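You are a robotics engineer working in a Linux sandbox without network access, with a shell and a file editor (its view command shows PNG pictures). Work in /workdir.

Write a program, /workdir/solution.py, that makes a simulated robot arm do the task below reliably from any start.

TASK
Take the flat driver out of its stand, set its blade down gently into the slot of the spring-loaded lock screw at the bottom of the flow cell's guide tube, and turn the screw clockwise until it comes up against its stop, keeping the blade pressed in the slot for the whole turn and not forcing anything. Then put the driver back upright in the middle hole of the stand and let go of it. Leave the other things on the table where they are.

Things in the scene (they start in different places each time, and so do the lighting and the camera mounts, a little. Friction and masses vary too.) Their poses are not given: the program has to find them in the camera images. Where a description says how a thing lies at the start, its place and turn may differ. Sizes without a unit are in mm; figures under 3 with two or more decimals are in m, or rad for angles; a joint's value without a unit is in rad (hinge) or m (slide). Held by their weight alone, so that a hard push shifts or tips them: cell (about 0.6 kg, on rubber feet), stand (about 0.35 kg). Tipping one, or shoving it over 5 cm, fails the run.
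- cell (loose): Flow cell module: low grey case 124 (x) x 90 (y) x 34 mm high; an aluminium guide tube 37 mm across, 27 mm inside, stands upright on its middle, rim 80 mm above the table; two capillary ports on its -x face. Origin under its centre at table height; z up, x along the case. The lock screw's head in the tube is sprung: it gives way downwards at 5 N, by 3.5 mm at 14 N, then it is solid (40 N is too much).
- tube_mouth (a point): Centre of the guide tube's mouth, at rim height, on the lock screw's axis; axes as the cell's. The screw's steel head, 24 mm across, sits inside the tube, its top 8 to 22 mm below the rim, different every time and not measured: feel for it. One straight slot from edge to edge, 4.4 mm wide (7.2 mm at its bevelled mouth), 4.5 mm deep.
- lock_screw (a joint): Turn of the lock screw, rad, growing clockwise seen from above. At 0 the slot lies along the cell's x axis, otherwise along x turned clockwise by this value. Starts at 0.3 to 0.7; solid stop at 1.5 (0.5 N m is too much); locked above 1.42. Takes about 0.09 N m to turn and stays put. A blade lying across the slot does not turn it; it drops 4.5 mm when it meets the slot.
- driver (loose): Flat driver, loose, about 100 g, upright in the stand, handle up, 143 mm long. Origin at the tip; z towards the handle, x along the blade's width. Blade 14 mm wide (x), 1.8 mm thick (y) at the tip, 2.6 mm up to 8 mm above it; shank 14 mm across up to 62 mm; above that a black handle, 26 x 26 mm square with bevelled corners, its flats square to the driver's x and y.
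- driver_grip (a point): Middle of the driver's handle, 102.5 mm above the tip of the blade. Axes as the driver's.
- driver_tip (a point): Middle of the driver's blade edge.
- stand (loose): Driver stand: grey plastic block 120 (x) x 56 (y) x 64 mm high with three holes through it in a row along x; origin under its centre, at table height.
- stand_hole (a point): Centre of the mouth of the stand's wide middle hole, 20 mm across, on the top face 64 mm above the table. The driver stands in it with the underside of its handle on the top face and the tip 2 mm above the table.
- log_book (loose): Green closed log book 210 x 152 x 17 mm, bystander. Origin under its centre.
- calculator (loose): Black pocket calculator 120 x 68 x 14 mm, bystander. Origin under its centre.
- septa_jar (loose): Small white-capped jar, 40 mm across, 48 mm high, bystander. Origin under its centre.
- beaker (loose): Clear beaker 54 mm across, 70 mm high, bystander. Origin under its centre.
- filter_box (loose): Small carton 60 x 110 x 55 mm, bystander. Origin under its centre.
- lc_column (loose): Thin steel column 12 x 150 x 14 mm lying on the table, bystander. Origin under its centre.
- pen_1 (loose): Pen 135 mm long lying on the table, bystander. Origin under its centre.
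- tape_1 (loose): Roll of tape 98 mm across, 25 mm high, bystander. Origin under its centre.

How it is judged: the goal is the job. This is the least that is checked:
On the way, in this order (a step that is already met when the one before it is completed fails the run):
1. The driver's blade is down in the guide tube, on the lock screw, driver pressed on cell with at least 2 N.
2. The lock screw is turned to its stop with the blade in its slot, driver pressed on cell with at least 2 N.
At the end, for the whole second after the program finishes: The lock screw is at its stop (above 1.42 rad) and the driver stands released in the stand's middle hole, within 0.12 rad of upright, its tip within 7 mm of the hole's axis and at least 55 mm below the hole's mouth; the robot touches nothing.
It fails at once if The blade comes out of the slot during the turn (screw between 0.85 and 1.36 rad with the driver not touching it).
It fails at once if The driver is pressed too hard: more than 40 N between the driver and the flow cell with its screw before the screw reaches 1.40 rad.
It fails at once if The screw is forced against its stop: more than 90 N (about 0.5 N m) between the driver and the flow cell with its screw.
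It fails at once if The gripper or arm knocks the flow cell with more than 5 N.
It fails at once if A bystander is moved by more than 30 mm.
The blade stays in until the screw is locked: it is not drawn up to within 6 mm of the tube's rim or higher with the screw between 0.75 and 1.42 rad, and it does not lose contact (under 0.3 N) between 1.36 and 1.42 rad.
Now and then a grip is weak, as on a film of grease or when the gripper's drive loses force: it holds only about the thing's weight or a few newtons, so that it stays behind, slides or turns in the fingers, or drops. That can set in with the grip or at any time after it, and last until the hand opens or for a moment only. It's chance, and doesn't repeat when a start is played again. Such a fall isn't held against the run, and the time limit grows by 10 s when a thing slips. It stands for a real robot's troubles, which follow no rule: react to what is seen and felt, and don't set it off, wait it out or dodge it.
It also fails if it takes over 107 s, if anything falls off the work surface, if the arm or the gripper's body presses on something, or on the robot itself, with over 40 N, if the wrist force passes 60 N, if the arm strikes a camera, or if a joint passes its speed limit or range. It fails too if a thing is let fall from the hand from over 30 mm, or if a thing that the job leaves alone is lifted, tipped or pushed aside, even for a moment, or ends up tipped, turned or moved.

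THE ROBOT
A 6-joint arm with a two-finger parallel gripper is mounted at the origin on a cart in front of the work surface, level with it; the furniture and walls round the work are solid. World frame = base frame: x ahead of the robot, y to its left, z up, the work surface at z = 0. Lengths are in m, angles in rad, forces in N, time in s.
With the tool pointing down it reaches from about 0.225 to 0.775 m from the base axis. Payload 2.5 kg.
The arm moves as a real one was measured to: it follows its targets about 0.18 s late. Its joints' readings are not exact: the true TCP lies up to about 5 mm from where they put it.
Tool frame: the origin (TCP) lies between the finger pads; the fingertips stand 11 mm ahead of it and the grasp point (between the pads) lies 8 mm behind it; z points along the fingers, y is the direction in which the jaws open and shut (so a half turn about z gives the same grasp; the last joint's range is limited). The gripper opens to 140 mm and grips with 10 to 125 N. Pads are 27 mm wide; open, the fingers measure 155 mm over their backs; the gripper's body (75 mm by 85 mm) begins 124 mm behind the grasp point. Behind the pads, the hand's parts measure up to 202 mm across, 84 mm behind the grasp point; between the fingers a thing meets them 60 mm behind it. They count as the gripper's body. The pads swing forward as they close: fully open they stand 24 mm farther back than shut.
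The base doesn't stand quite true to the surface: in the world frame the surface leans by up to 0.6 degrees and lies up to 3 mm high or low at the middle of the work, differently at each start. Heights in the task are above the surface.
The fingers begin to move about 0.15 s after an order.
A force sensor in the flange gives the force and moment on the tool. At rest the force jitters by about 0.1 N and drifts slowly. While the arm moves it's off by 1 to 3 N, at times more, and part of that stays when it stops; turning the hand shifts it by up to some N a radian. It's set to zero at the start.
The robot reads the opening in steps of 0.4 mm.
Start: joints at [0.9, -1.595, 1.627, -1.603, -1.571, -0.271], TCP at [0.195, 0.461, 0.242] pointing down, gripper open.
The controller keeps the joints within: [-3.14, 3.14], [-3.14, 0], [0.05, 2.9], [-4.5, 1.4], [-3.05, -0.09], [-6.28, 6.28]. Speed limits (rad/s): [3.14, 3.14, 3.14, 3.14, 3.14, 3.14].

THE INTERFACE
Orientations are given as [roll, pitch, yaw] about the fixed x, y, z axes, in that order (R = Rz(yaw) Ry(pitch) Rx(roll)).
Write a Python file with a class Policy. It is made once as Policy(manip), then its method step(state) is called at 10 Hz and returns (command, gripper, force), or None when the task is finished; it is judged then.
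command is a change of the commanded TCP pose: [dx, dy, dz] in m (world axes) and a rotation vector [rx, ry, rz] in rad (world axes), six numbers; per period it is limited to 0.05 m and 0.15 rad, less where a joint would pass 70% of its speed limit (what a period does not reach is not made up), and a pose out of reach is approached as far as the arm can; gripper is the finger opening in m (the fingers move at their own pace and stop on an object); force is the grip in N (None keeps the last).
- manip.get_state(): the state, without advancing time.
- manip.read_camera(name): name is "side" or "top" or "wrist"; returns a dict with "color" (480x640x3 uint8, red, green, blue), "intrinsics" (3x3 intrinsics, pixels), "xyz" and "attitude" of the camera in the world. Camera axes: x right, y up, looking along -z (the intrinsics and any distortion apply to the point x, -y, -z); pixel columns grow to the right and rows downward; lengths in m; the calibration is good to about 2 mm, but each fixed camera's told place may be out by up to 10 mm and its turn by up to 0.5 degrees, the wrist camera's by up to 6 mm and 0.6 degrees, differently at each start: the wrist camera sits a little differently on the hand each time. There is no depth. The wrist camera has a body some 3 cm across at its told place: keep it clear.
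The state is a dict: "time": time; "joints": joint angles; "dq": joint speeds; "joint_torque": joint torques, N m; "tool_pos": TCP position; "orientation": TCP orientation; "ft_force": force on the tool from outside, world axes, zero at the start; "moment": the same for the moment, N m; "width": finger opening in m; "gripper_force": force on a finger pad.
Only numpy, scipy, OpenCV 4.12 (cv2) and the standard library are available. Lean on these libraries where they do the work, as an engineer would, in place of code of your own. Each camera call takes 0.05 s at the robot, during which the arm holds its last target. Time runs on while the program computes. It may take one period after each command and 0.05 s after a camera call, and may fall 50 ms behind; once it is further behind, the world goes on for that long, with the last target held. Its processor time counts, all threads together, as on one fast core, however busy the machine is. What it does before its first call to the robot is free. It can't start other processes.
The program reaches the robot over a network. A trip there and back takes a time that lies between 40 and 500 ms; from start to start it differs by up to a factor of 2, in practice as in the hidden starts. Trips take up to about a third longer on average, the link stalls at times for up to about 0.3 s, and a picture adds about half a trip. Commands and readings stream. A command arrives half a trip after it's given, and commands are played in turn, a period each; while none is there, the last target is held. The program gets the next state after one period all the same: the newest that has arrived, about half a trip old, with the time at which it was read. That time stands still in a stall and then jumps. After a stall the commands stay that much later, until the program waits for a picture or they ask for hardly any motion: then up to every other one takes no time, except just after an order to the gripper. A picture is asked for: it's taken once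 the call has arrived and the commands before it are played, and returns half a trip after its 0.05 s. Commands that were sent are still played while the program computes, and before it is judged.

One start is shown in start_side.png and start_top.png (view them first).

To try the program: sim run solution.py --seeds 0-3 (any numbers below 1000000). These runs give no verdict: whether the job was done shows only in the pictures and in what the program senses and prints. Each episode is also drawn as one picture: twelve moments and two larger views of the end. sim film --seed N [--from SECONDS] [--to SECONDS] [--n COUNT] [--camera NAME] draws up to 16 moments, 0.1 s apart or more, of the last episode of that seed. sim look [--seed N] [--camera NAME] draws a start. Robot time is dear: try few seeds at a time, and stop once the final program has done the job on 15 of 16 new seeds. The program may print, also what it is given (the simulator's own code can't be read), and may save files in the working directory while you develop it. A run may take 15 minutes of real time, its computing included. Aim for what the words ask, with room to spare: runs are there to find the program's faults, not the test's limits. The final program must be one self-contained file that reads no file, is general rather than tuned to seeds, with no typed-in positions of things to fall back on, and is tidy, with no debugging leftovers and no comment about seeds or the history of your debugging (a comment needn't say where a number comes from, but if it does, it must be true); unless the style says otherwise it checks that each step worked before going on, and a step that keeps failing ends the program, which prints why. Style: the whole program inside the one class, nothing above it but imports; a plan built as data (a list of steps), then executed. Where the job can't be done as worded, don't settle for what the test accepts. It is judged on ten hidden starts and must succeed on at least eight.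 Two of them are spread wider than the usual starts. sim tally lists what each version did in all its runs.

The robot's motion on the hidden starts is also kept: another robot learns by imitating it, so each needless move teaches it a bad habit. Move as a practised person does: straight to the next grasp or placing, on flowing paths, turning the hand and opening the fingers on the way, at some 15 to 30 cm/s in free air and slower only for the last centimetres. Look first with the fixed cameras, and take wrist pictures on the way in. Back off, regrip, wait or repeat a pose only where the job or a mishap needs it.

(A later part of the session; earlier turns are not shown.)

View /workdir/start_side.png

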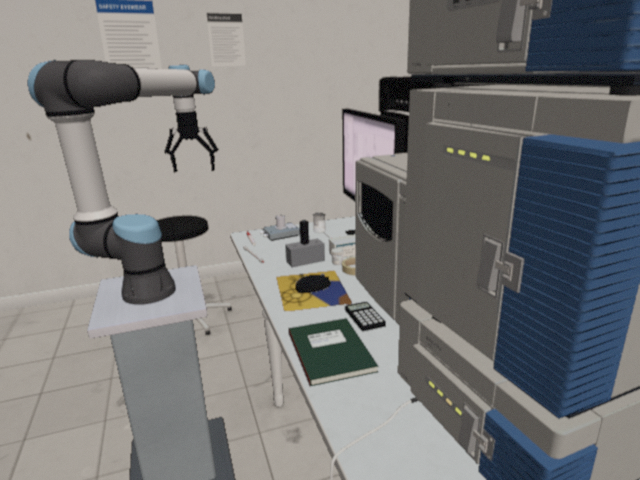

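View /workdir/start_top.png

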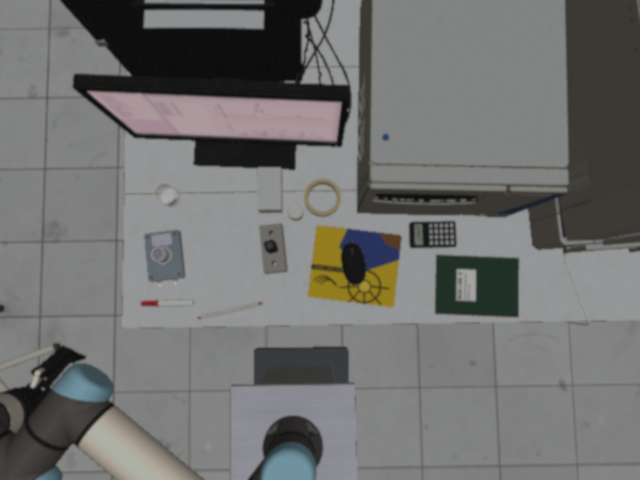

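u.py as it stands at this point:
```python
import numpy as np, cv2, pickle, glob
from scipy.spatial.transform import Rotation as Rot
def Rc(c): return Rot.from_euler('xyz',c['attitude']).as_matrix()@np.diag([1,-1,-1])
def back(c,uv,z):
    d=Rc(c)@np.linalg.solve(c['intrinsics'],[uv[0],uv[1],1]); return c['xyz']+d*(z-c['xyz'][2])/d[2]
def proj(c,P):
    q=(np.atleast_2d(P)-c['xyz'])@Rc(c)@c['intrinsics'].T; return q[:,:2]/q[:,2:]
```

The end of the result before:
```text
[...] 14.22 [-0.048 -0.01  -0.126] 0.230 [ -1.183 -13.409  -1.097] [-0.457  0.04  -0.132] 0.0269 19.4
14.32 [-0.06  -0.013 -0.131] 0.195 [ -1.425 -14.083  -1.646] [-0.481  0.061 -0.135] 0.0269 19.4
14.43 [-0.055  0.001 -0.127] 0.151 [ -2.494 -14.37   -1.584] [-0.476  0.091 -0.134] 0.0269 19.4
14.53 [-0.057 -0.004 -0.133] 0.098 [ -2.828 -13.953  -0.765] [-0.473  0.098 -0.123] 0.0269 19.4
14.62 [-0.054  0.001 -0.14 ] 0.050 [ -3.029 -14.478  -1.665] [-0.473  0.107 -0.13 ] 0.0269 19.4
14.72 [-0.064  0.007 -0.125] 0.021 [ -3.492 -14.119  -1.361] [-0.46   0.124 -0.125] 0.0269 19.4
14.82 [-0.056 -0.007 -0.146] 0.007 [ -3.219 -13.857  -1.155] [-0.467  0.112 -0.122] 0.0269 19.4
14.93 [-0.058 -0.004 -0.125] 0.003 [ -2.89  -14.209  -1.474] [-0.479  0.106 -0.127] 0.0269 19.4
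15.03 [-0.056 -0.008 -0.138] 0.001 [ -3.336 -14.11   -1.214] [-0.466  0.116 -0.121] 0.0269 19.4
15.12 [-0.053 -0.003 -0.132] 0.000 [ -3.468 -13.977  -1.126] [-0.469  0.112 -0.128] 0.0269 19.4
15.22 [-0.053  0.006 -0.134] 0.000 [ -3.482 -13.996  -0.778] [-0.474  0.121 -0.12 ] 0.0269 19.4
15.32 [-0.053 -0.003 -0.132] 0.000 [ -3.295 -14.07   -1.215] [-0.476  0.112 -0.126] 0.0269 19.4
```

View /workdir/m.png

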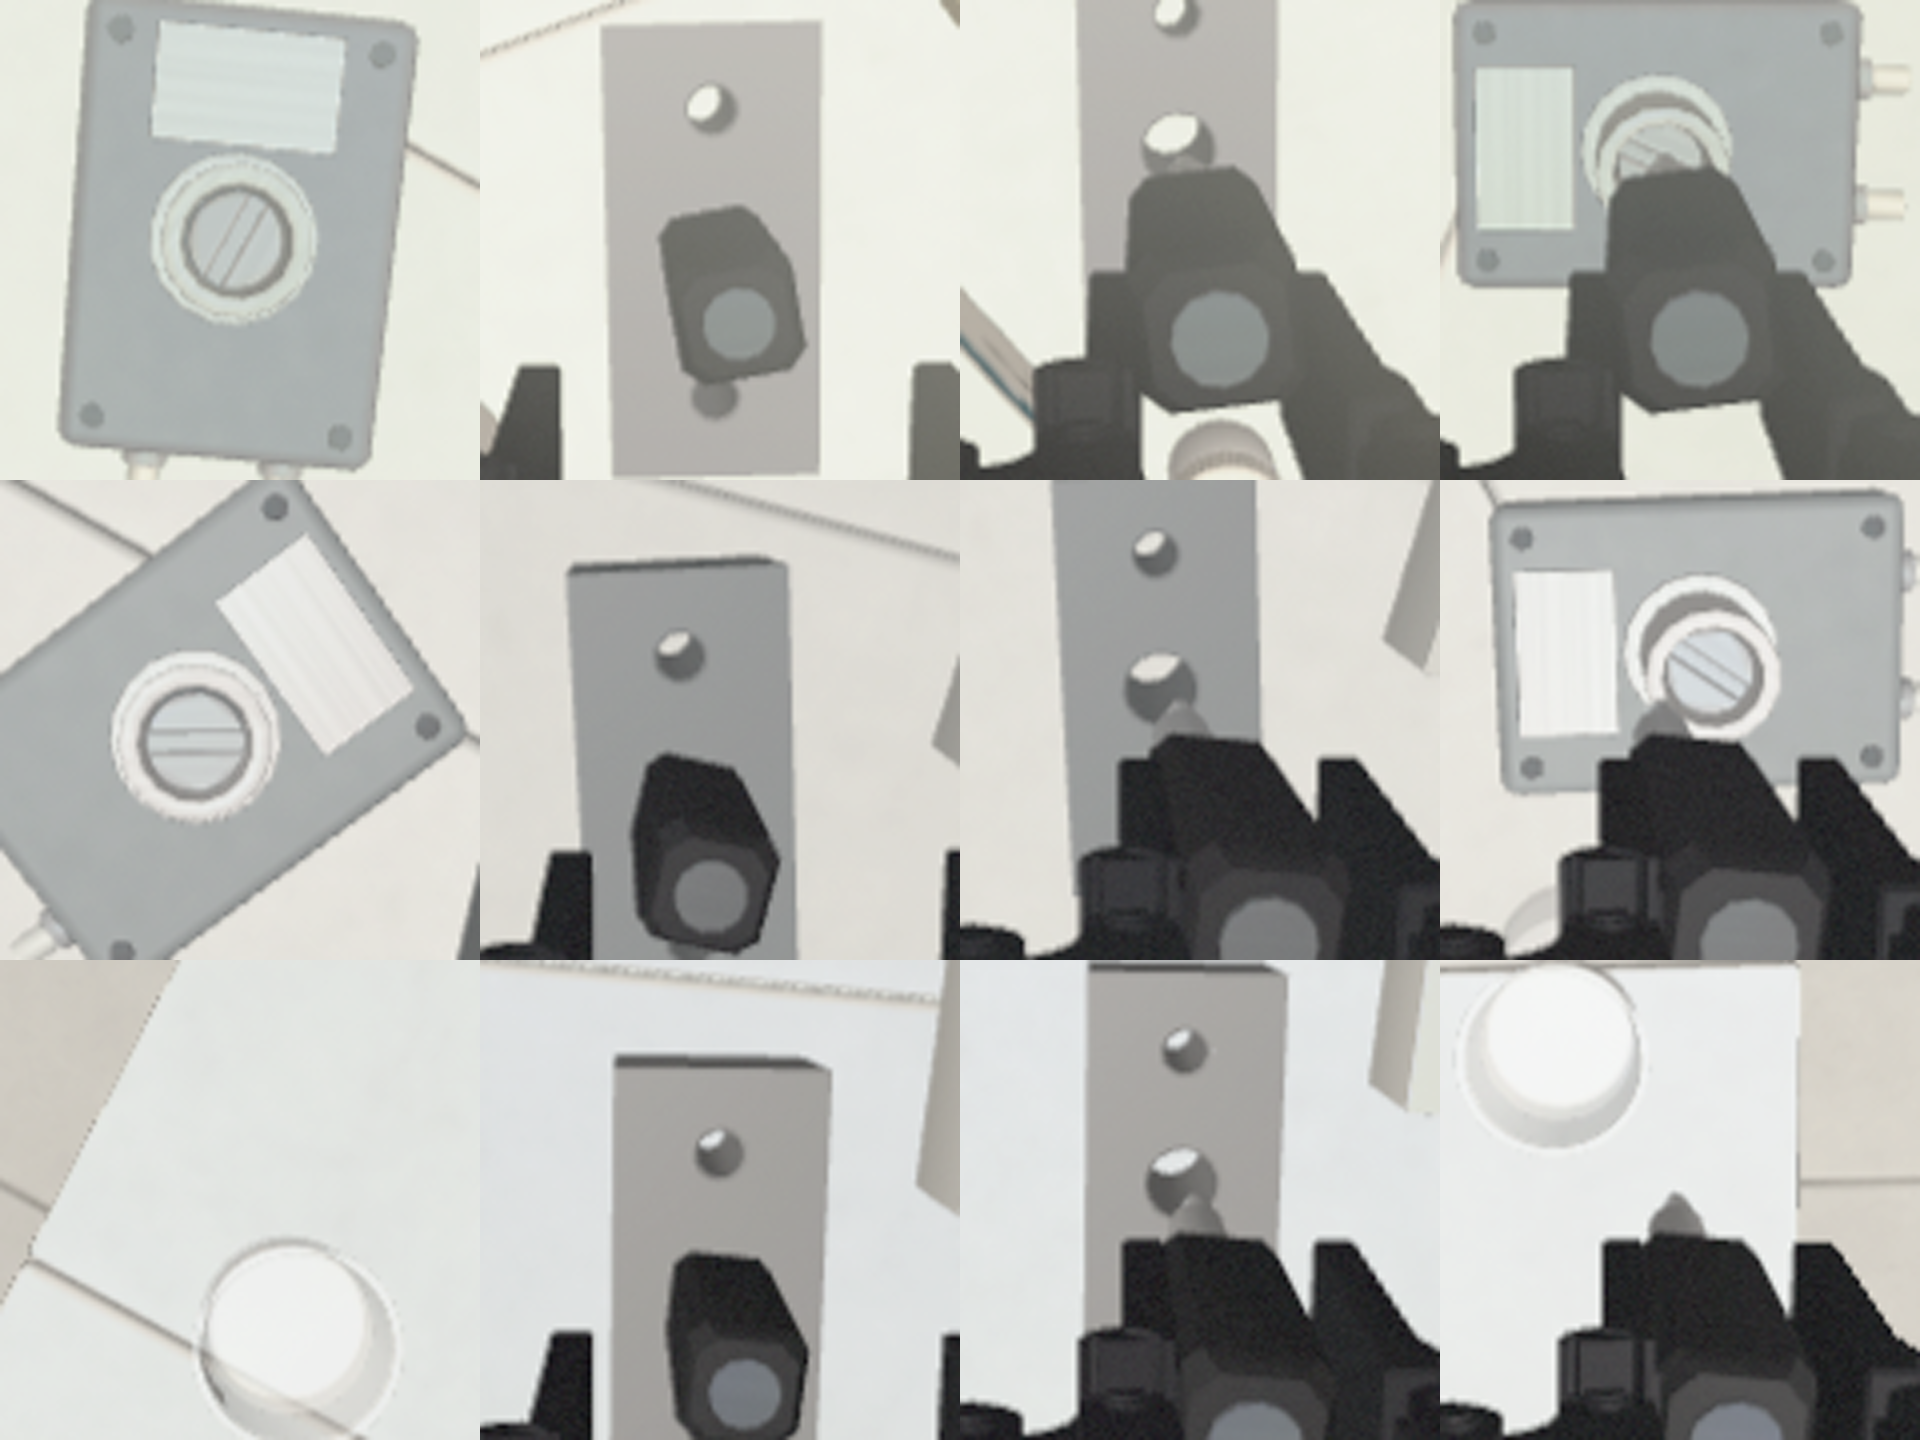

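```bash
cd /workdir; mkdir -p wr; for s in $(seq 100 159); do f=$(sim look --seed $s --camera wrist | awk '{print $2}'); mv $f wr/$s.png; done; python3 -c "
from u import *
np.set_printoptions(precision=4,suppress=True,linewidth=200)
for f in sorted(glob.glob('d/p1*')):
    log,pics=pickle.load(open(f,'rb'))
    y=np.array([s['orientation'][2] for s,_,_ in log]); W=np.array([np.r_[s['ft_force'],s['moment']] for s,_,_ in log])
    A=np.c_[np.cos(y),np.sin(y),y*0+1]; k=np.array([not(s['gripper_force']>0 and s['tool_pos'][2]<.19) for s,_,_ in log])
    c=np.linalg.lstsq(A[k],W[k],rcond=None)[0]; print(c,(W-A@c)[k].std(0))
    B=np.c_[W[:,:3],y*0+1]; c=np.linalg.lstsq(B[k],W[k,3:],rcond=None)[0]; print(c.T,(W[:,3:]-B@c)[k].std(0))
    for n,cam,st,p,yy in pics[2:3]:
        R=Rot.from_euler('xyz',st['orientation']).as_matrix(); print(R.T@(cam['xyz']-st['tool_pos']),R.T@Rc(cam))
im=[cv2.imread(f) for f in sorted(glob.glob('wr/*.png'))]
m=np.mean([i.max(2)<40 for i in im],0)
a=cv2.resize((255*(im[0][240:]/255.)**.45).astype(np.uint8),None,fx=3,fy=3,interpolation=cv2.INTER_CUBIC)
b=cv2.resize(cv2.cvtColor((m[240:]*255).astype(np.uint8),8),None,fx=3,fy=3)
cv2.imwrite('m.png',np.vstack([a,b]))
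"
```

View /workdir/m.png

```text
[[-1.7095 -4.3246  0.4229 -0.0276 -0.0258  0.0511]
 [ 3.8618 -1.9193  0.5698 -0.006  -0.0187  0.0682]
 [-3.2868  4.3167 -0.649   0.0408  0.0457 -0.0748]] [0.3517 0.4438 0.6048 0.036  0.0183 0.0072]
[[ 0.0035  0.01   -0.005   0.0252]
 [-0.0012  0.0042 -0.0115  0.0125]
 [ 0.0099 -0.012   0.0081  0.0249]] [0.0345 0.0172 0.0104]
[ 0.0679 -0.0213 -0.2133] [[ 0.001  -0.9784 -0.2069]
 [ 1.      0.001  -0.    ]
 [ 0.0002 -0.2069  0.9784]]
[[ 7.062   1.2719 -0.0468  0.0484 -0.266  -0.0034]
 [-1.7087  7.3995  0.6778  0.2458  0.0721  0.0723]
 [-1.8202 -6.6823 -0.7252 -0.2198  0.0728 -0.0611]] [0.3999 0.5291 0.5426 0.0289 0.0198 0.0059]
[[ 0.0008  0.0328  0.0075  0.0072]
 [-0.0376  0.001  -0.0002  0.0099]
 [-0.0021  0.0091  0.0005 -0.0036]] [0.0216 0.0166 0.0072]
[ 0.0679 -0.0213 -0.2133] [[ 0.0011 -0.9784 -0.2068]
 [ 1.      0.0011  0.    ]
 [ 0.0002 -0.2068  0.9784]]
[[ 0.0051 -1.5953  0.3285  0.0101 -0.0132 -0.0232]
 [ 1.4764  0.0521  0.5776  0.0006  0.0264  0.0019]
 [-1.6482  0.3941 -0.6796  0.0063 -0.0125  0.0016]] [0.3634 0.525  0.6135 0.0183 0.0162 0.006 ]
[[ 0.0025 -0.003   0.0027  0.0151]
 [ 0.0109  0.0044  0.0011  0.002 ]
 [ 0.0019  0.0112 -0.0063 -0.0052]] [0.0186 0.0187 0.0072]
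[ 0.0679 -0.0213 -0.2133] [[ 0.001  -0.9784 -0.2068]
 [ 1.      0.0011 -0.    ]
 [ 0.0002 -0.2068  0.9784]]
```

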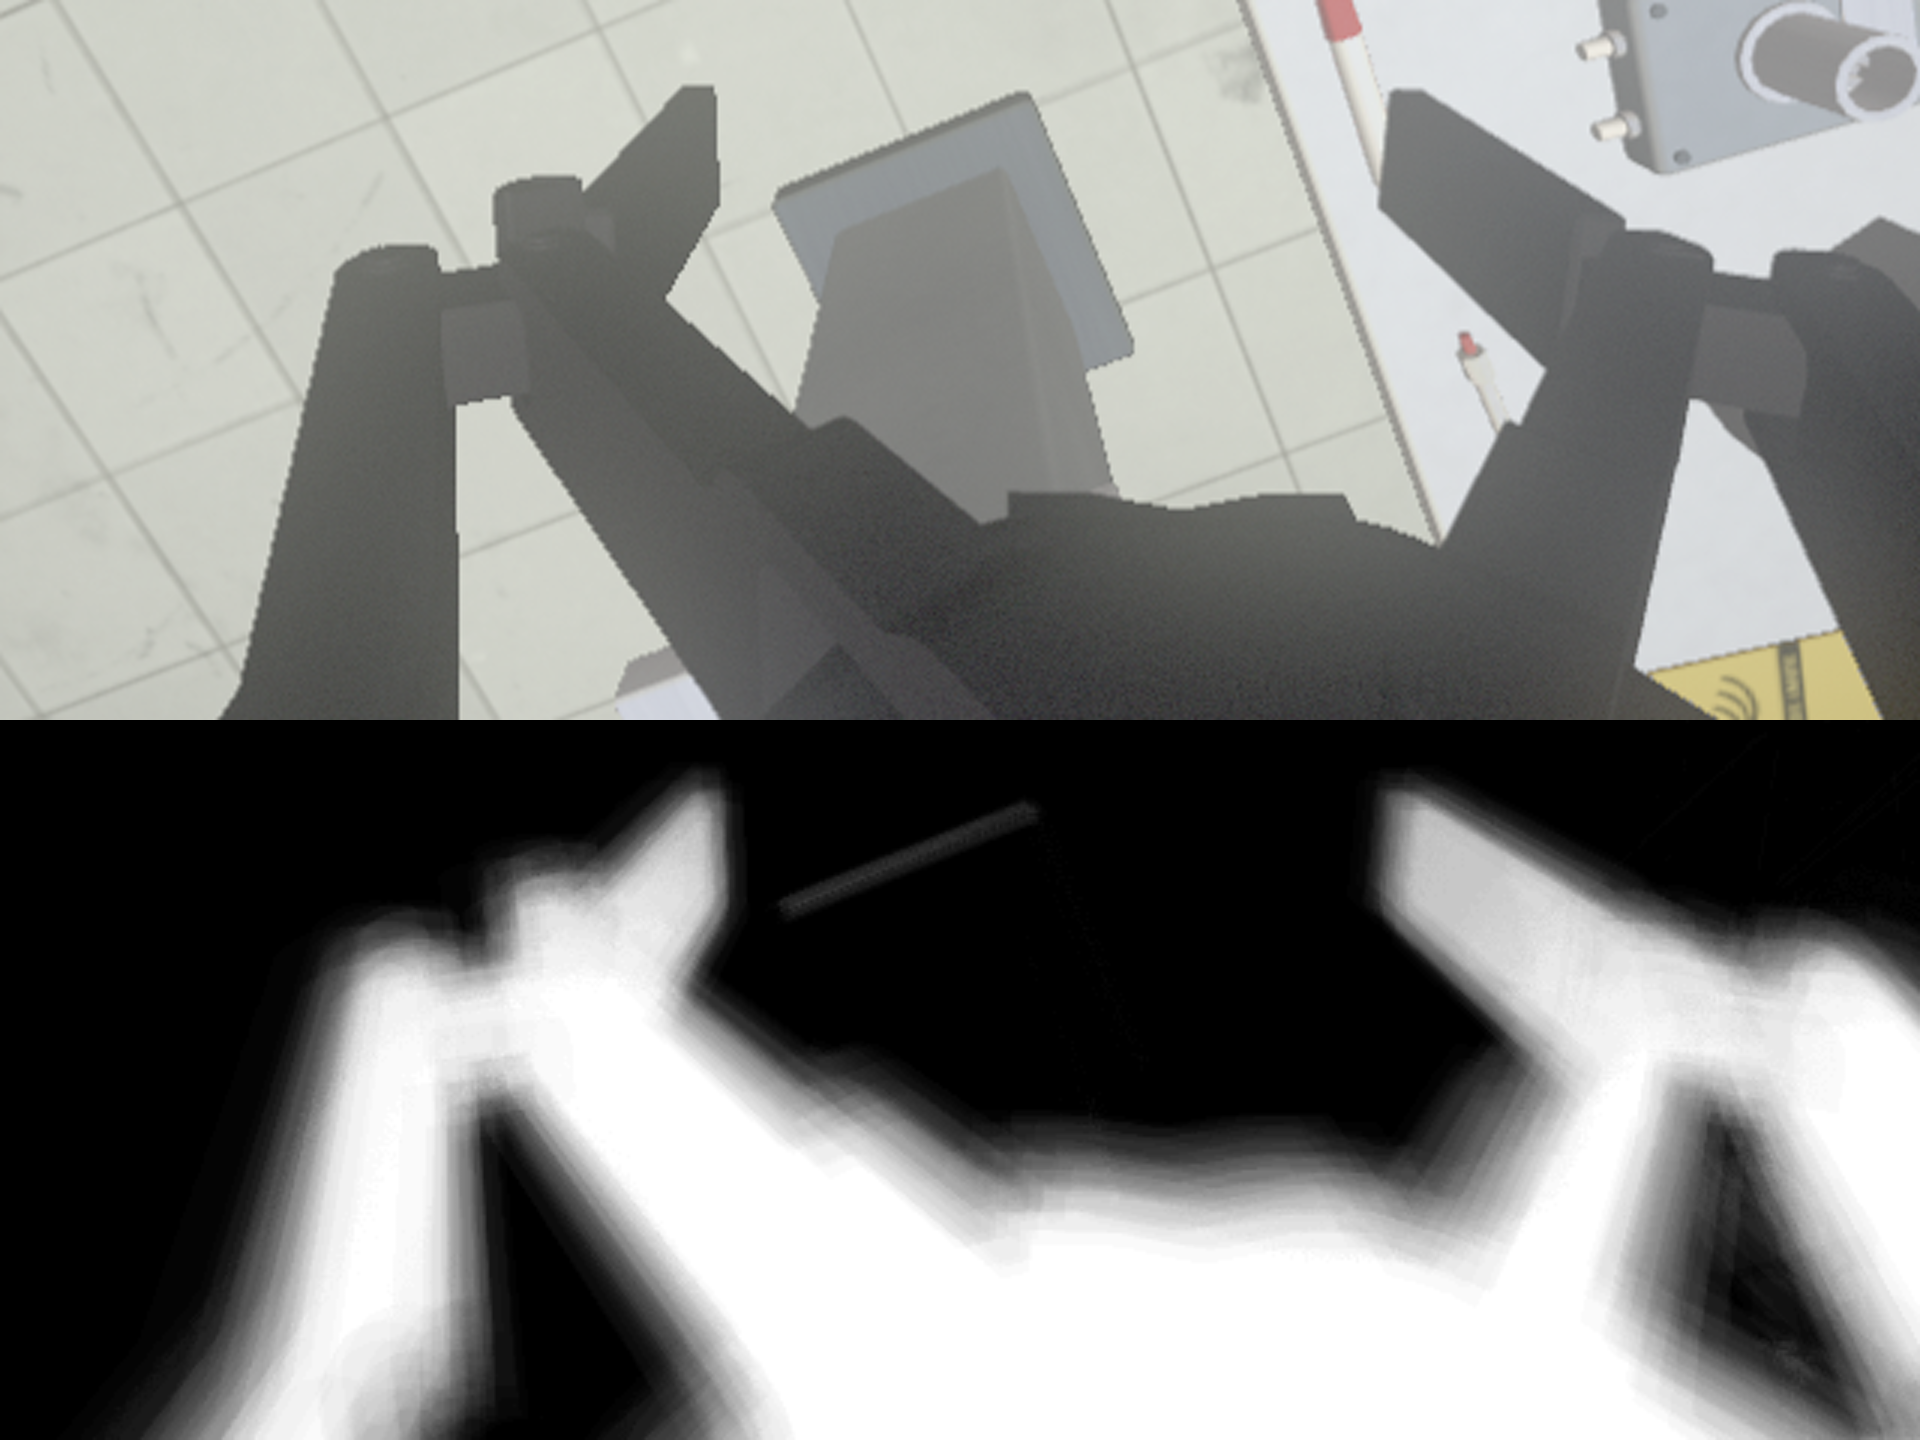

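```bash
cd /workdir; cat > vis.py <<'E'
import cv2
import numpy as np
from scipy.ndimage import map_coordinates
from scipy.optimize import least_squares
from scipy.spatial.transform import Rotation


class V:
    @staticmethod
    def pose(xyz=(0, 0, 0), rotvec=(0, 0, 0)):
        T = np.eye(4)
        T[:3, :3], T[:3, 3] = cv2.Rodrigues(np.array(rotvec, float))[0], xyz
        return T

    @staticmethod
    def apply(T, points):
        return np.asarray(points) @ T[:3, :3].T + T[:3, 3]

    @staticmethod
    def yaw_of(T):
        return np.arctan2(T[1, 0], T[0, 0])

    def make_view(self, shot):
        grey = shot["color"].astype(np.float32).mean(axis=2)
        smooth = cv2.GaussianBlur(grey, (0, 0), 0.6)
        camera = np.eye(4)
        camera[:3, :3] = Rotation.from_euler("xyz", shot["attitude"]).as_matrix() * [1, -1, -1]
        camera[:3, 3] = shot["xyz"]
        return {"grey": grey, "smooth": smooth, "K": np.asarray(shot["intrinsics"]), "camera": camera}

    def project(self, view, T, points):
        rays = self.apply(np.linalg.solve(view["camera"], T), points) @ view["K"].T
        return rays[:, :2] / rays[:, 2:]

    @staticmethod
    def loop(corners, shade, spacing=0.003):
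        rows = []
        for a, b in zip(corners, np.roll(corners, -1, axis=0)):
            length = np.linalg.norm(b - a)
            count = max(1, round(length / spacing))
            along = (np.arange(count)[:, None] + 0.5) / count
            rows.append(np.c_[a + along * (b - a), np.tile(np.r_[(b - a) / length, shade], (count, 1))])
        return np.vstack(rows)

    @staticmethod
    def circle(x, y, z, radius, shade, count):
        angle = np.linspace(0, 2 * np.pi, count, endpoint=False)
        c, s, one = np.cos(angle), np.sin(angle), np.ones(count)
        return np.c_[x + radius * c, y + radius * s, z * one, -s, c, 0 * one, shade * one]

    @staticmethod
    def rectangle(half_x, half_y, z, x=0.0, y=0.0):
        return np.array([[1, 1, 0], [-1, 1, 0], [-1, -1, 0], [1, -1, 0]]) * [half_x, half_y, 0] + [x, y, z]

    def outline(self, view, T, corners, shade, spacing=0.003):
        pixels = self.project(view, T, corners).astype(np.float32)
        return self.loop(corners[cv2.convexHull(pixels, clockwise=True, returnPoints=False).ravel()], shade, spacing)

    def trace(self, view, T, edges):
        at = self.project(view, T, edges[:, :3])
        along = self.project(view, T, edges[:, :3] + 1e-4 * edges[:, 3:6]) - at
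        return at, along[:, ::-1] * [1, -1] / np.linalg.norm(along, axis=1, keepdims=True)

    def search(self, view, edges, poses, reach):
        smooth = view["smooth"]
        if "gx" not in view:
            level = np.log(smooth + 20)
            view["gx"], view["gy"] = cv2.Sobel(level, -1, 1, 0, scale=1 / 8), cv2.Sobel(level, -1, 0, 1, scale=1 / 8)
        rows, cols = smooth.shape
        shifts = np.mgrid[-reach:reach + 1, -reach:reach + 1].reshape(2, -1).T
        shade = edges[:, 6:].astype(np.float32)
        best = (-np.inf, None, None)
        for T in poses:
            at, inward = self.trace(view, T, edges)
            index = np.clip(at.round().astype(int), reach, [cols - 1 - reach, rows - 1 - reach]) @ [1, cols]
            index = index[:, None] + shifts @ [1, cols]
            nx, ny = inward.T.astype(np.float32)[:, :, None]
            gx, gy = view["gx"].take(index), view["gy"].take(index)
            across = gx * nx + gy * ny
            across = np.where(shade == 0, np.abs(across), shade * across) - np.abs(gx * ny - gy * nx)
            score = (across / (np.hypot(gx, gy) + 0.04)).mean(axis=0)
            if score.max() > best[0]:
                best = (score.max(), T, shifts[score.argmax()])
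        return best

    def refine(self, view, model, T0, sigma, shift=(0, 0)):
        sigma = np.array(sigma, float)
        moved = lambda u: T0 @ self.pose(*np.split(u * sigma, 2))
        u = np.zeros(6)
        for reach in (3.0, 2.0, 1.5):
            edges = model(view, moved(u))
            at, inward = self.trace(view, moved(u), edges)
            at, shift = at + shift, (0, 0)
            steps = np.arange(-reach - 0.5, reach + 0.6, 0.25)
            probe = at[:, None] + steps[:, None] * inward[:, None]
            profile = map_coordinates(view["smooth"], [probe[..., 1], probe[..., 0]], order=1, mode="nearest")
            slope = profile[:, 4:] - profile[:, :-4]
            slope = np.where(edges[:, 6:] == 0, np.abs(slope), edges[:, 6:] * slope)
            peak, top = slope.argmax(axis=1), slope.max(axis=1)
            good = (top > 3) & (peak > 0) & (peak < slope.shape[1] - 1)
            if good.sum() < 10:
                return T0, 0.0
            near = np.abs(np.arange(slope.shape[1]) - peak[:, None]) <= 4
            weight = (near * np.clip(slope - 0.6 * top[:, None], 0, None))[good]
            found = at[good] + (weight @ steps[2:-2] / weight.sum(axis=1))[:, None] * inward[good]
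            miss = lambda u: ((self.project(view, moved(u), edges[good, :3]) - found) * inward[good]).sum(axis=1)
            trust = np.ones(good.sum())
            for _ in range(2):
                u = least_squares(lambda u: np.r_[trust * miss(u), u], u, method="lm", xtol=1e-3, ftol=1e-3, diff_step=None).x
                trust = 1 / np.hypot(1, miss(u) / 0.4)
        self.dbg=(edges,good,found,miss(u))
        return moved(u), (np.abs(miss(u)) < 0.7).sum() / len(edges)

    PAD=[.0135,.070,.0775,-.013]
    def pads(self, view, T):
        hx,yi,yo,zt=self.PAD
        parts=[]
        for side in (-1,1):
            box=np.vstack([self.rectangle(hx,(yo-yi)/2,z,y=side*(yo+yi)/2) for z in (zt,zt-.06)])
            parts.append(self.outline(view,T,box,-1,.0015))
        e=np.vstack(parts)
        return e[e[:,2]>zt-.025]

    CELL=[.040,.015,.026,.053,.036,.0035,.024,.031]
    def cell(self, view, T):
        lx,lhx,lhy,sx,sy,sr,fr,zt=self.CELL
        case=self.outline(view,T,np.vstack([self.rectangle(.062,.045,z) for z in (.003,zt)]),-1,.005)
        case=case[(np.abs(case[:,0])<.054)|(np.abs(case[:,1])<.037)]
        return np.vstack([case,self.loop(self.rectangle(lhx,lhy,.034,x=lx),1,.005),
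            *[self.circle(x,y,.034,sr,-1,6) for x,y,_ in self.rectangle(sx,sy,0)],
            self.circle(0,0,.08,.0185,1,32),self.circle(0,0,.08,.0135,-1,40)])

    STAND=[.038,.0065]
    def stand(self, view, T):
        hx,hr=self.STAND
        top=self.rectangle(.06,.028,.064)
        return np.vstack([self.loop(top,0,.005),self.outline(view,T,np.vstack([top,top*[1,1,0]]),-1,.008),
            *[self.circle(x,0,.064,hr,0,14) for x in (-hx,hx)],self.circle(0,0,.064,.01,0,24)])

    HANDLE=[.013,.009,.062,.141,.0085,.143]
    def handle(self, view, T):
        h,b,z0,z1,cr,cz=self.HANDLE
        prism=np.vstack([self.rectangle(x,y,z) for x,y in ((h,b),(b,h)) for z in (z0,z1)])
        return np.vstack([self.outline(view,T,prism,-1,.0025),self.circle(0,0,cz,cr,1,32)])
E
cat > t1.py <<'E'
from u import *
from vis import *
import time
np.set_printoptions(precision=4,suppress=True,linewidth=200)
v=V()
def draw(view,T,edges,half=60,z=4,c=None):
    at,n=v.trace(view,T,edges); c=at.mean(0).round().astype(int) if c is None else np.array(c)
    im=cv2.getRectSubPix(view['grey'],(2*half+1,2*half+1),tuple(map(float,c)))[:-1,:-1]
    im=cv2.cvtColor(cv2.resize((255*(im/255)**.7).astype(np.uint8),None,fx=z,fy=z,interpolation=cv2.INTER_CUBIC),8)
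    for p,s in zip((at-c+half+.5)*z-.5,edges[:,6]): cv2.circle(im,tuple((p*4).round().astype(int)),4,{1:(0,160,0),-1:(0,0,255),0:(255,0,0)}[s],-1,cv2.LINE_AA,2)
    return im
def tile(ims,n,f='m.png'):
    while len(ims)%n: ims.append(ims[0]*0)
    cv2.imwrite(f,np.vstack([np.hstack(ims[i:i+n]) for i in range(0,len(ims),n)]))
def tool(st):
    T=np.eye(4); T[:3,:3]=Rot.from_euler('xyz',st['orientation']).as_matrix(); T[:3,3]=st['tool_pos']; return T
p0=pickle.load(open(sorted(glob.glob('d/p0*'))[0],'rb'))
MOUNT=np.linalg.inv(tool(p0['st']))@v.make_view(p0['wrist'])['camera']
def calib(shot):
    view=v.make_view(shot); view['camera']=np.eye(4); Ti=np.linalg.inv(MOUNT)
    def model(view,T):
        e=v.pads(view,T@Ti); return np.c_[v.apply(Ti,e[:,:3]),e[:,3:6]@Ti[:3,:3].T,e[:,6]]
    sc,T,sh=v.search(view,model(view,np.eye(4)),[v.pose((0,0,z)) for z in (-.004,0,.004)],16)
    T,q=v.refine(view,model,T,[.003]*3+[.005]*3,sh)
    return view,T,q,sc,model
if __name__=='__main__':
    out=[];U=[]
    for f in sorted(glob.glob('wr/*.png')):
        shot=dict(p0['wrist']); shot['color']=cv2.imread(f)[...,::-1]; t=time.process_time()
        view,T,q,sc,model=calib(shot); u=np.r_[T[:3,3]*1000,Rot.from_matrix(T[:3,:3]).as_rotvec()*1000]; U.append(u)
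        print(f,'%.2f %.2f %.2f %.3f'%(sc,q,v.dbg[3].std(),time.process_time()-t),u.round(1))
        if len(out)<12:
            for c in ((225,295),(485,295)): out.append(draw(view,T,model(view,T),40,6,c))
    print(np.mean(U,0),np.std(U,0)); tile(out,4)
E
OMP_NUM_THREADS=1 python3 t1.py
```

View /workdir/m.png

```text
wr/100.png 0.74 0.56 0.47 0.114 [-0.3  4.5 -0.3 -2.2  0.   3.4]
wr/101.png 0.70 0.59 0.54 0.102 [ 0.4  4.1 -2.1 -1.8  0.1 -4.2]
wr/102.png 0.77 0.68 0.51 0.094 [-0.3 -1.9  3.3  1.4 -1.  -4.2]
wr/103.png 0.77 0.61 0.47 0.077 [ 2.5  3.5  0.3 -1.9  1.2  0.5]
wr/104.png 0.70 0.47 0.49 0.089 [-1.   3.9 -1.5 -1.8 -1.  -1.5]
wr/105.png 0.69 0.61 0.52 0.101 [ 4.5  0.4 -2.   0.1  2.1 -8.3]
wr/106.png 0.71 0.56 0.47 0.097 [ 0.3  1.3 -2.5 -0.4 -0.5 -1.2]
wr/107.png 0.75 0.55 0.51 0.096 [ 0.8  0.6  1.4 -0.1  0.5 -7. ]
wr/108.png 0.76 0.63 0.45 0.094 [-0.6  4.   3.6 -2.  -0.5  1. ]
wr/109.png 0.78 0.57 0.49 0.079 [ 5.2  0.1 -2.1  0.7  2.8  2.5]
wr/110.png 0.75 0.54 0.51 0.087 [ 0.   4.6 -2.7 -2.3 -0.3 -1.6]
wr/111.png 0.70 0.56 0.48 0.092 [ 0.9  2.6 -0.9 -1.5 -0.4 -8.3]
wr/112.png 0.74 0.58 0.53 0.094 [ 3.   0.6 -2.3  0.1  1.3 -5. ]
wr/113.png 0.79 0.61 0.53 0.088 [ 1.2 -3.1 -2.8  2.4  0.1  0.8]
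wr/114.png 0.79 0.57 0.53 0.089 [-0.1  2.1  2.9 -0.7 -0.1 -3.6]
wr/115.png 0.81 0.54 0.54 0.087 [-0.6 -2.6  4.6  2.1 -0.1 -1. ]
wr/116.png 0.73 0.58 0.52 0.096 [-2.7 -3.6 -1.2  2.4 -1.8  3.7]
wr/117.png 0.82 0.58 0.49 0.095 [ 0.5 -2.1  3.6  1.6  0.2 -0.2]
wr/118.png 0.78 0.62 0.54 0.077 [-1.5  0.6  0.9 -0.1 -1.5  2.8]
wr/119.png 0.71 0.66 0.52 0.086 [ 1.3  7.6 -1.9 -3.1  1.1  3.6]
wr/120.png 0.78 0.52 0.54 0.091 [-2.5 -0.1  0.6  0.6 -2.2  0.4]
wr/121.png 0.77 0.56 0.50 0.092 [ 3.1 -1.6 -3.8  1.   1.8 -3.9]
wr/122.png 0.80 0.61 0.49 0.095 [ 0.7  2.   3.3 -0.7  0.4  2.1]
wr/123.png 0.70 0.56 0.54 0.093 [-0.7  2.5 -2.6 -0.4 -0.6 -4. ]
wr/124.png 0.73 0.56 0.52 0.082 [ 0.4  3.6  2.  -1.6 -0.7 -6.3]
wr/125.png 0.77 0.54 0.53 0.074 [ 1.6  1.3 -1.2 -0.3  1.3  0.2]
wr/126.png 0.76 0.51 0.50 0.089 [-1.3  1.9 -0.3 -0.6 -1.8 -4.1]
wr/127.png 0.76 0.57 0.50 0.089 [-2.2  2.1  2.5 -0.8 -1.1 -2.8]
wr/128.png 0.74 0.59 0.47 0.093 [ 2.5 -2.6 -1.6  1.4  2.2  3.2]
wr/129.png 0.70 0.55 0.49 0.091 [-2.2  3.   1.9 -1.3 -1.7  1. ]
wr/130.png 0.74 0.56 0.54 0.076 [ 4.6  3.4  0.7 -1.3  2.5 -7.3]
wr/131.png 0.77 0.54 0.49 0.083 [-1.9 -1.6  0.1  1.2 -2.  -5.4]
wr/132.png 0.76 0.56 0.52 0.088 [ 1.6  1.5 -2.6 -0.2  1.3 -1.1]
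wr/133.png 0.78 0.47 0.51 0.091 [-0.1 -2.1 -3.8  1.7 -0.2  1.1]
wr/134.png 0.72 0.63 0.48 0.093 [-3.4 -2.   0.9  1.7 -2.4  3.2]
wr/135.png 0.79 0.57 0.52 0.093 [-1.9  1.3  4.9 -0.5 -1.2 -2.1]
wr/136.png 0.74 0.61 0.51 0.079 [-4.6 -0.8  1.4  0.8 -3.2 -2.4]
wr/137.png 0.77 0.62 0.50 0.080 [ 1.8 -3.9 -1.7  2.8  1.1  1.1]
wr/138.png 0.75 0.62 0.51 0.092 [-6.9 -0.6 -1.7  1.4 -4.1  0.1]
wr/139.png 0.73 0.61 0.51 0.089 [-0.5  4.5 -2.5 -1.9 -1.4  0.4]
wr/140.png 0.76 0.54 0.52 0.090 [-1.4  1.3 -2.8 -0.  -1.5 -3.8]
wr/141.png 0.74 0.59 0.50 0.087 [ 1.1  5.3 -3.8 -2.2  1.  -0.2]
wr/142.png 0.76 0.62 0.46 0.094 [ 1.3  4.7 -0.5 -2.2  0.4 -3.5]
wr/143.png 0.78 0.55 0.53 0.093 [ 0.6  1.7  3.6 -0.4  0.2 -4. ]
wr/144.png 0.74 0.63 0.47 0.094 [-1.  -1.4  4.7  1.3 -0.8  3.1]
wr/145.png 0.72 0.54 0.50 0.088 [ 0.7  5.  -4.4 -2.3 -0.1 -4.1]
wr/146.png 0.74 0.51 0.53 0.090 [ 4.8  3.9  0.2 -1.9  3.3  5. ]
wr/147.png 0.78 0.58 0.53 0.049 [ 0.8  0.3  4.2  0.   0.6 -5.5]
wr/148.png 0.76 0.60 0.48 0.047 [-0.7 -1.8 -2.8  1.2 -0.9  1.1]
wr/149.png 0.74 0.51 0.57 0.047 [-1.9  3.3 -5.1 -1.2 -0.8 -1.1]
wr/150.png 0.73 0.57 0.46 0.047 [ 0.5  0.3  2.4  0.1 -0.1 -4.9]
wr/151.png 0.76 0.70 0.46 0.048 [-3.1  3.3 -3.  -1.5 -2.7 -3. ]
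wr/152.png 0.74 0.61 0.51 0.047 [ 2.  -0.  -5.2  0.3  1.4  2.8]
wr/153.png 0.75 0.55 0.48 0.046 [ 1.3  0.8 -2.6 -0.1 -0.1 -1.8]
wr/154.png 0.78 0.54 0.53 0.047 [-1.9  1.3 -0.8 -0.2 -1.3 -3.6]
wr/155.png 0.81 0.59 0.50 0.046 [-0.4  2.5  3.9 -0.7 -0.3 -0.8]
wr/156.png 0.73 0.54 0.48 0.048 [ 1.1  2.9  1.8 -1.   0.2 -1. ]
wr/157.png 0.77 0.52 0.55 0.048 [-3.4  0.9  0.1  0.1 -2.1  1.2]
wr/158.png 0.75 0.59 0.50 0.048 [ 3.3  3.5 -1.  -1.4  2.   0.4]
wr/159.png 0.78 0.62 0.53 0.047 [-3.6 -2.5  2.4  2.4 -2.3  1.9]
[ 0.0253  1.2379 -0.2285 -0.2261 -0.2303 -1.2727] [2.3152 2.5472 2.6647 1.4201 1.5088 3.2466]
```

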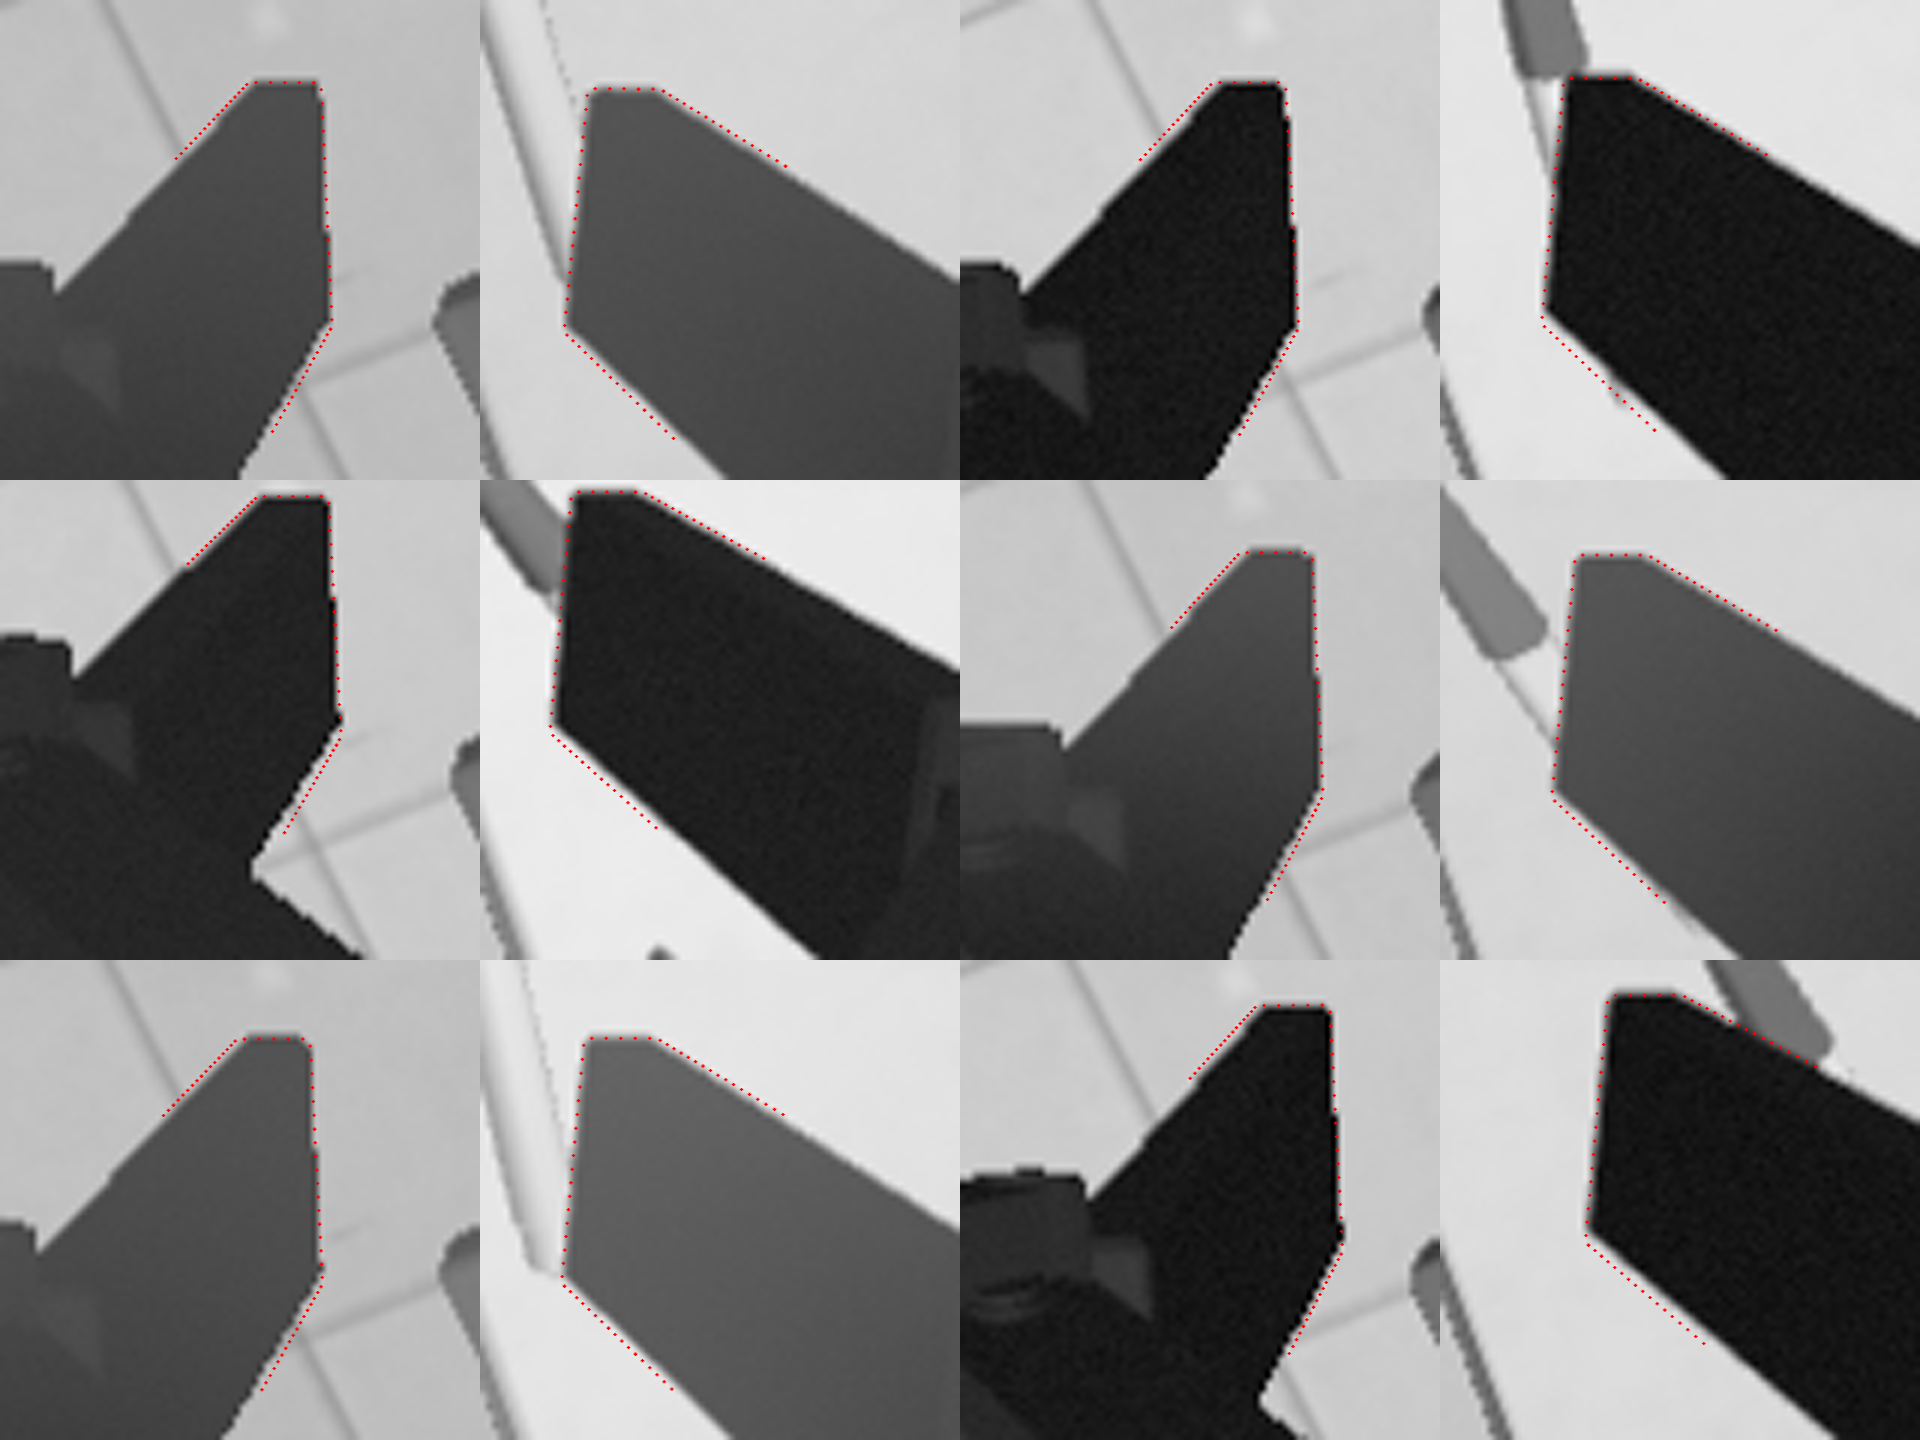

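```bash
cd /workdir; cat > t2.py <<'E'
from t1 import *
import sys
shots=[]
for f in sorted(glob.glob('wr/*.png')):
    s=dict(p0['wrist']); s['color']=cv2.imread(f)[...,::-1]; shots.append(s)
def run(pad,g=1):
    v.PAD=pad; U=[];R=[];Q=[]
    for s in shots:
        s=dict(s); s['color']=255*(s['color']/255.)**g
        view,T,q,sc,model=calib(s); U.append(np.r_[T[:3,3]*1000,Rot.from_matrix(T[:3,:3]).as_rotvec()*1000]); R.append(np.abs(v.dbg[3]).mean());Q.append(q)
    print(pad,g,'%.3f %.2f'%(np.mean(R),np.mean(Q)),np.mean(U,0).round(2),np.std(U,0).round(2),flush=True)
run([.0135,.07,.0775,-.013],2.2)
for hx in (.0128,.013,.0132):
  for yi,yo in ((.07,.0775),(.0703,.0772),(.07,.077)): run([hx,yi,yo,-.013])
E
OMP_NUM_THREADS=1 python3 t2.py
```

```text
[0.0135, 0.07, 0.0775, -0.013] 2.2 0.498 0.66 [ 0.03  0.99  0.03 -0.2  -0.45 -1.74] [2.32 2.55 2.66 1.43 1.54 3.64]
[0.0128, 0.07, 0.0775, -0.013] 1 0.236 0.95 [-0.02  0.94 -0.19  0.38  0.09 -1.28] [2.33 2.53 2.66 1.53 1.64 3.7 ]
[0.0128, 0.0703, 0.0772, -0.013] 1 0.227 0.99 [ 0.11  0.75  0.58  0.29 -0.15 -0.89] [2.35 2.54 2.68 1.54 1.54 3.87]
[0.0128, 0.07, 0.077, -0.013] 1 0.191 0.99 [ 0.    0.74 -0.29  0.39 -0.07 -0.99] [2.34 2.52 2.66 1.57 1.57 3.89]
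[0.013, 0.07, 0.0775, -0.013] 1 0.326 0.93 [ 0.05  0.95 -0.21  0.18 -0.21 -1.3 ] [2.33 2.54 2.66 1.46 1.6  3.69]
[0.013, 0.0703, 0.0772, -0.013] 1 0.151 1.00 [ 0.07  0.82  0.56  0.13 -0.01 -1.04] [2.35 2.53 2.67 1.59 1.58 4.02]
[0.013, 0.07, 0.077, -0.013] 1 0.183 0.99 [-0.    0.78 -0.32  0.14 -0.09 -1.14] [2.33 2.53 2.66 1.54 1.6  3.98]
[0.0132, 0.07, 0.0775, -0.013] 1 0.443 0.80 [ 0.06  1.01 -0.26 -0.06 -0.34 -1.43] [2.32 2.54 2.66 1.44 1.54 3.64]
[0.0132, 0.0703, 0.0772, -0.013] 1 0.227 0.99 [ 0.1   0.84  0.51 -0.27 -0.2  -1.23] [2.34 2.54 2.67 1.5  1.57 4.01]
[0.0132, 0.07, 0.077, -0.013] 1 0.297 0.97 [ 0.03  0.81 -0.36 -0.24 -0.29 -1.31] [2.32 2.54 2.66 1.45 1.55 3.95]
```

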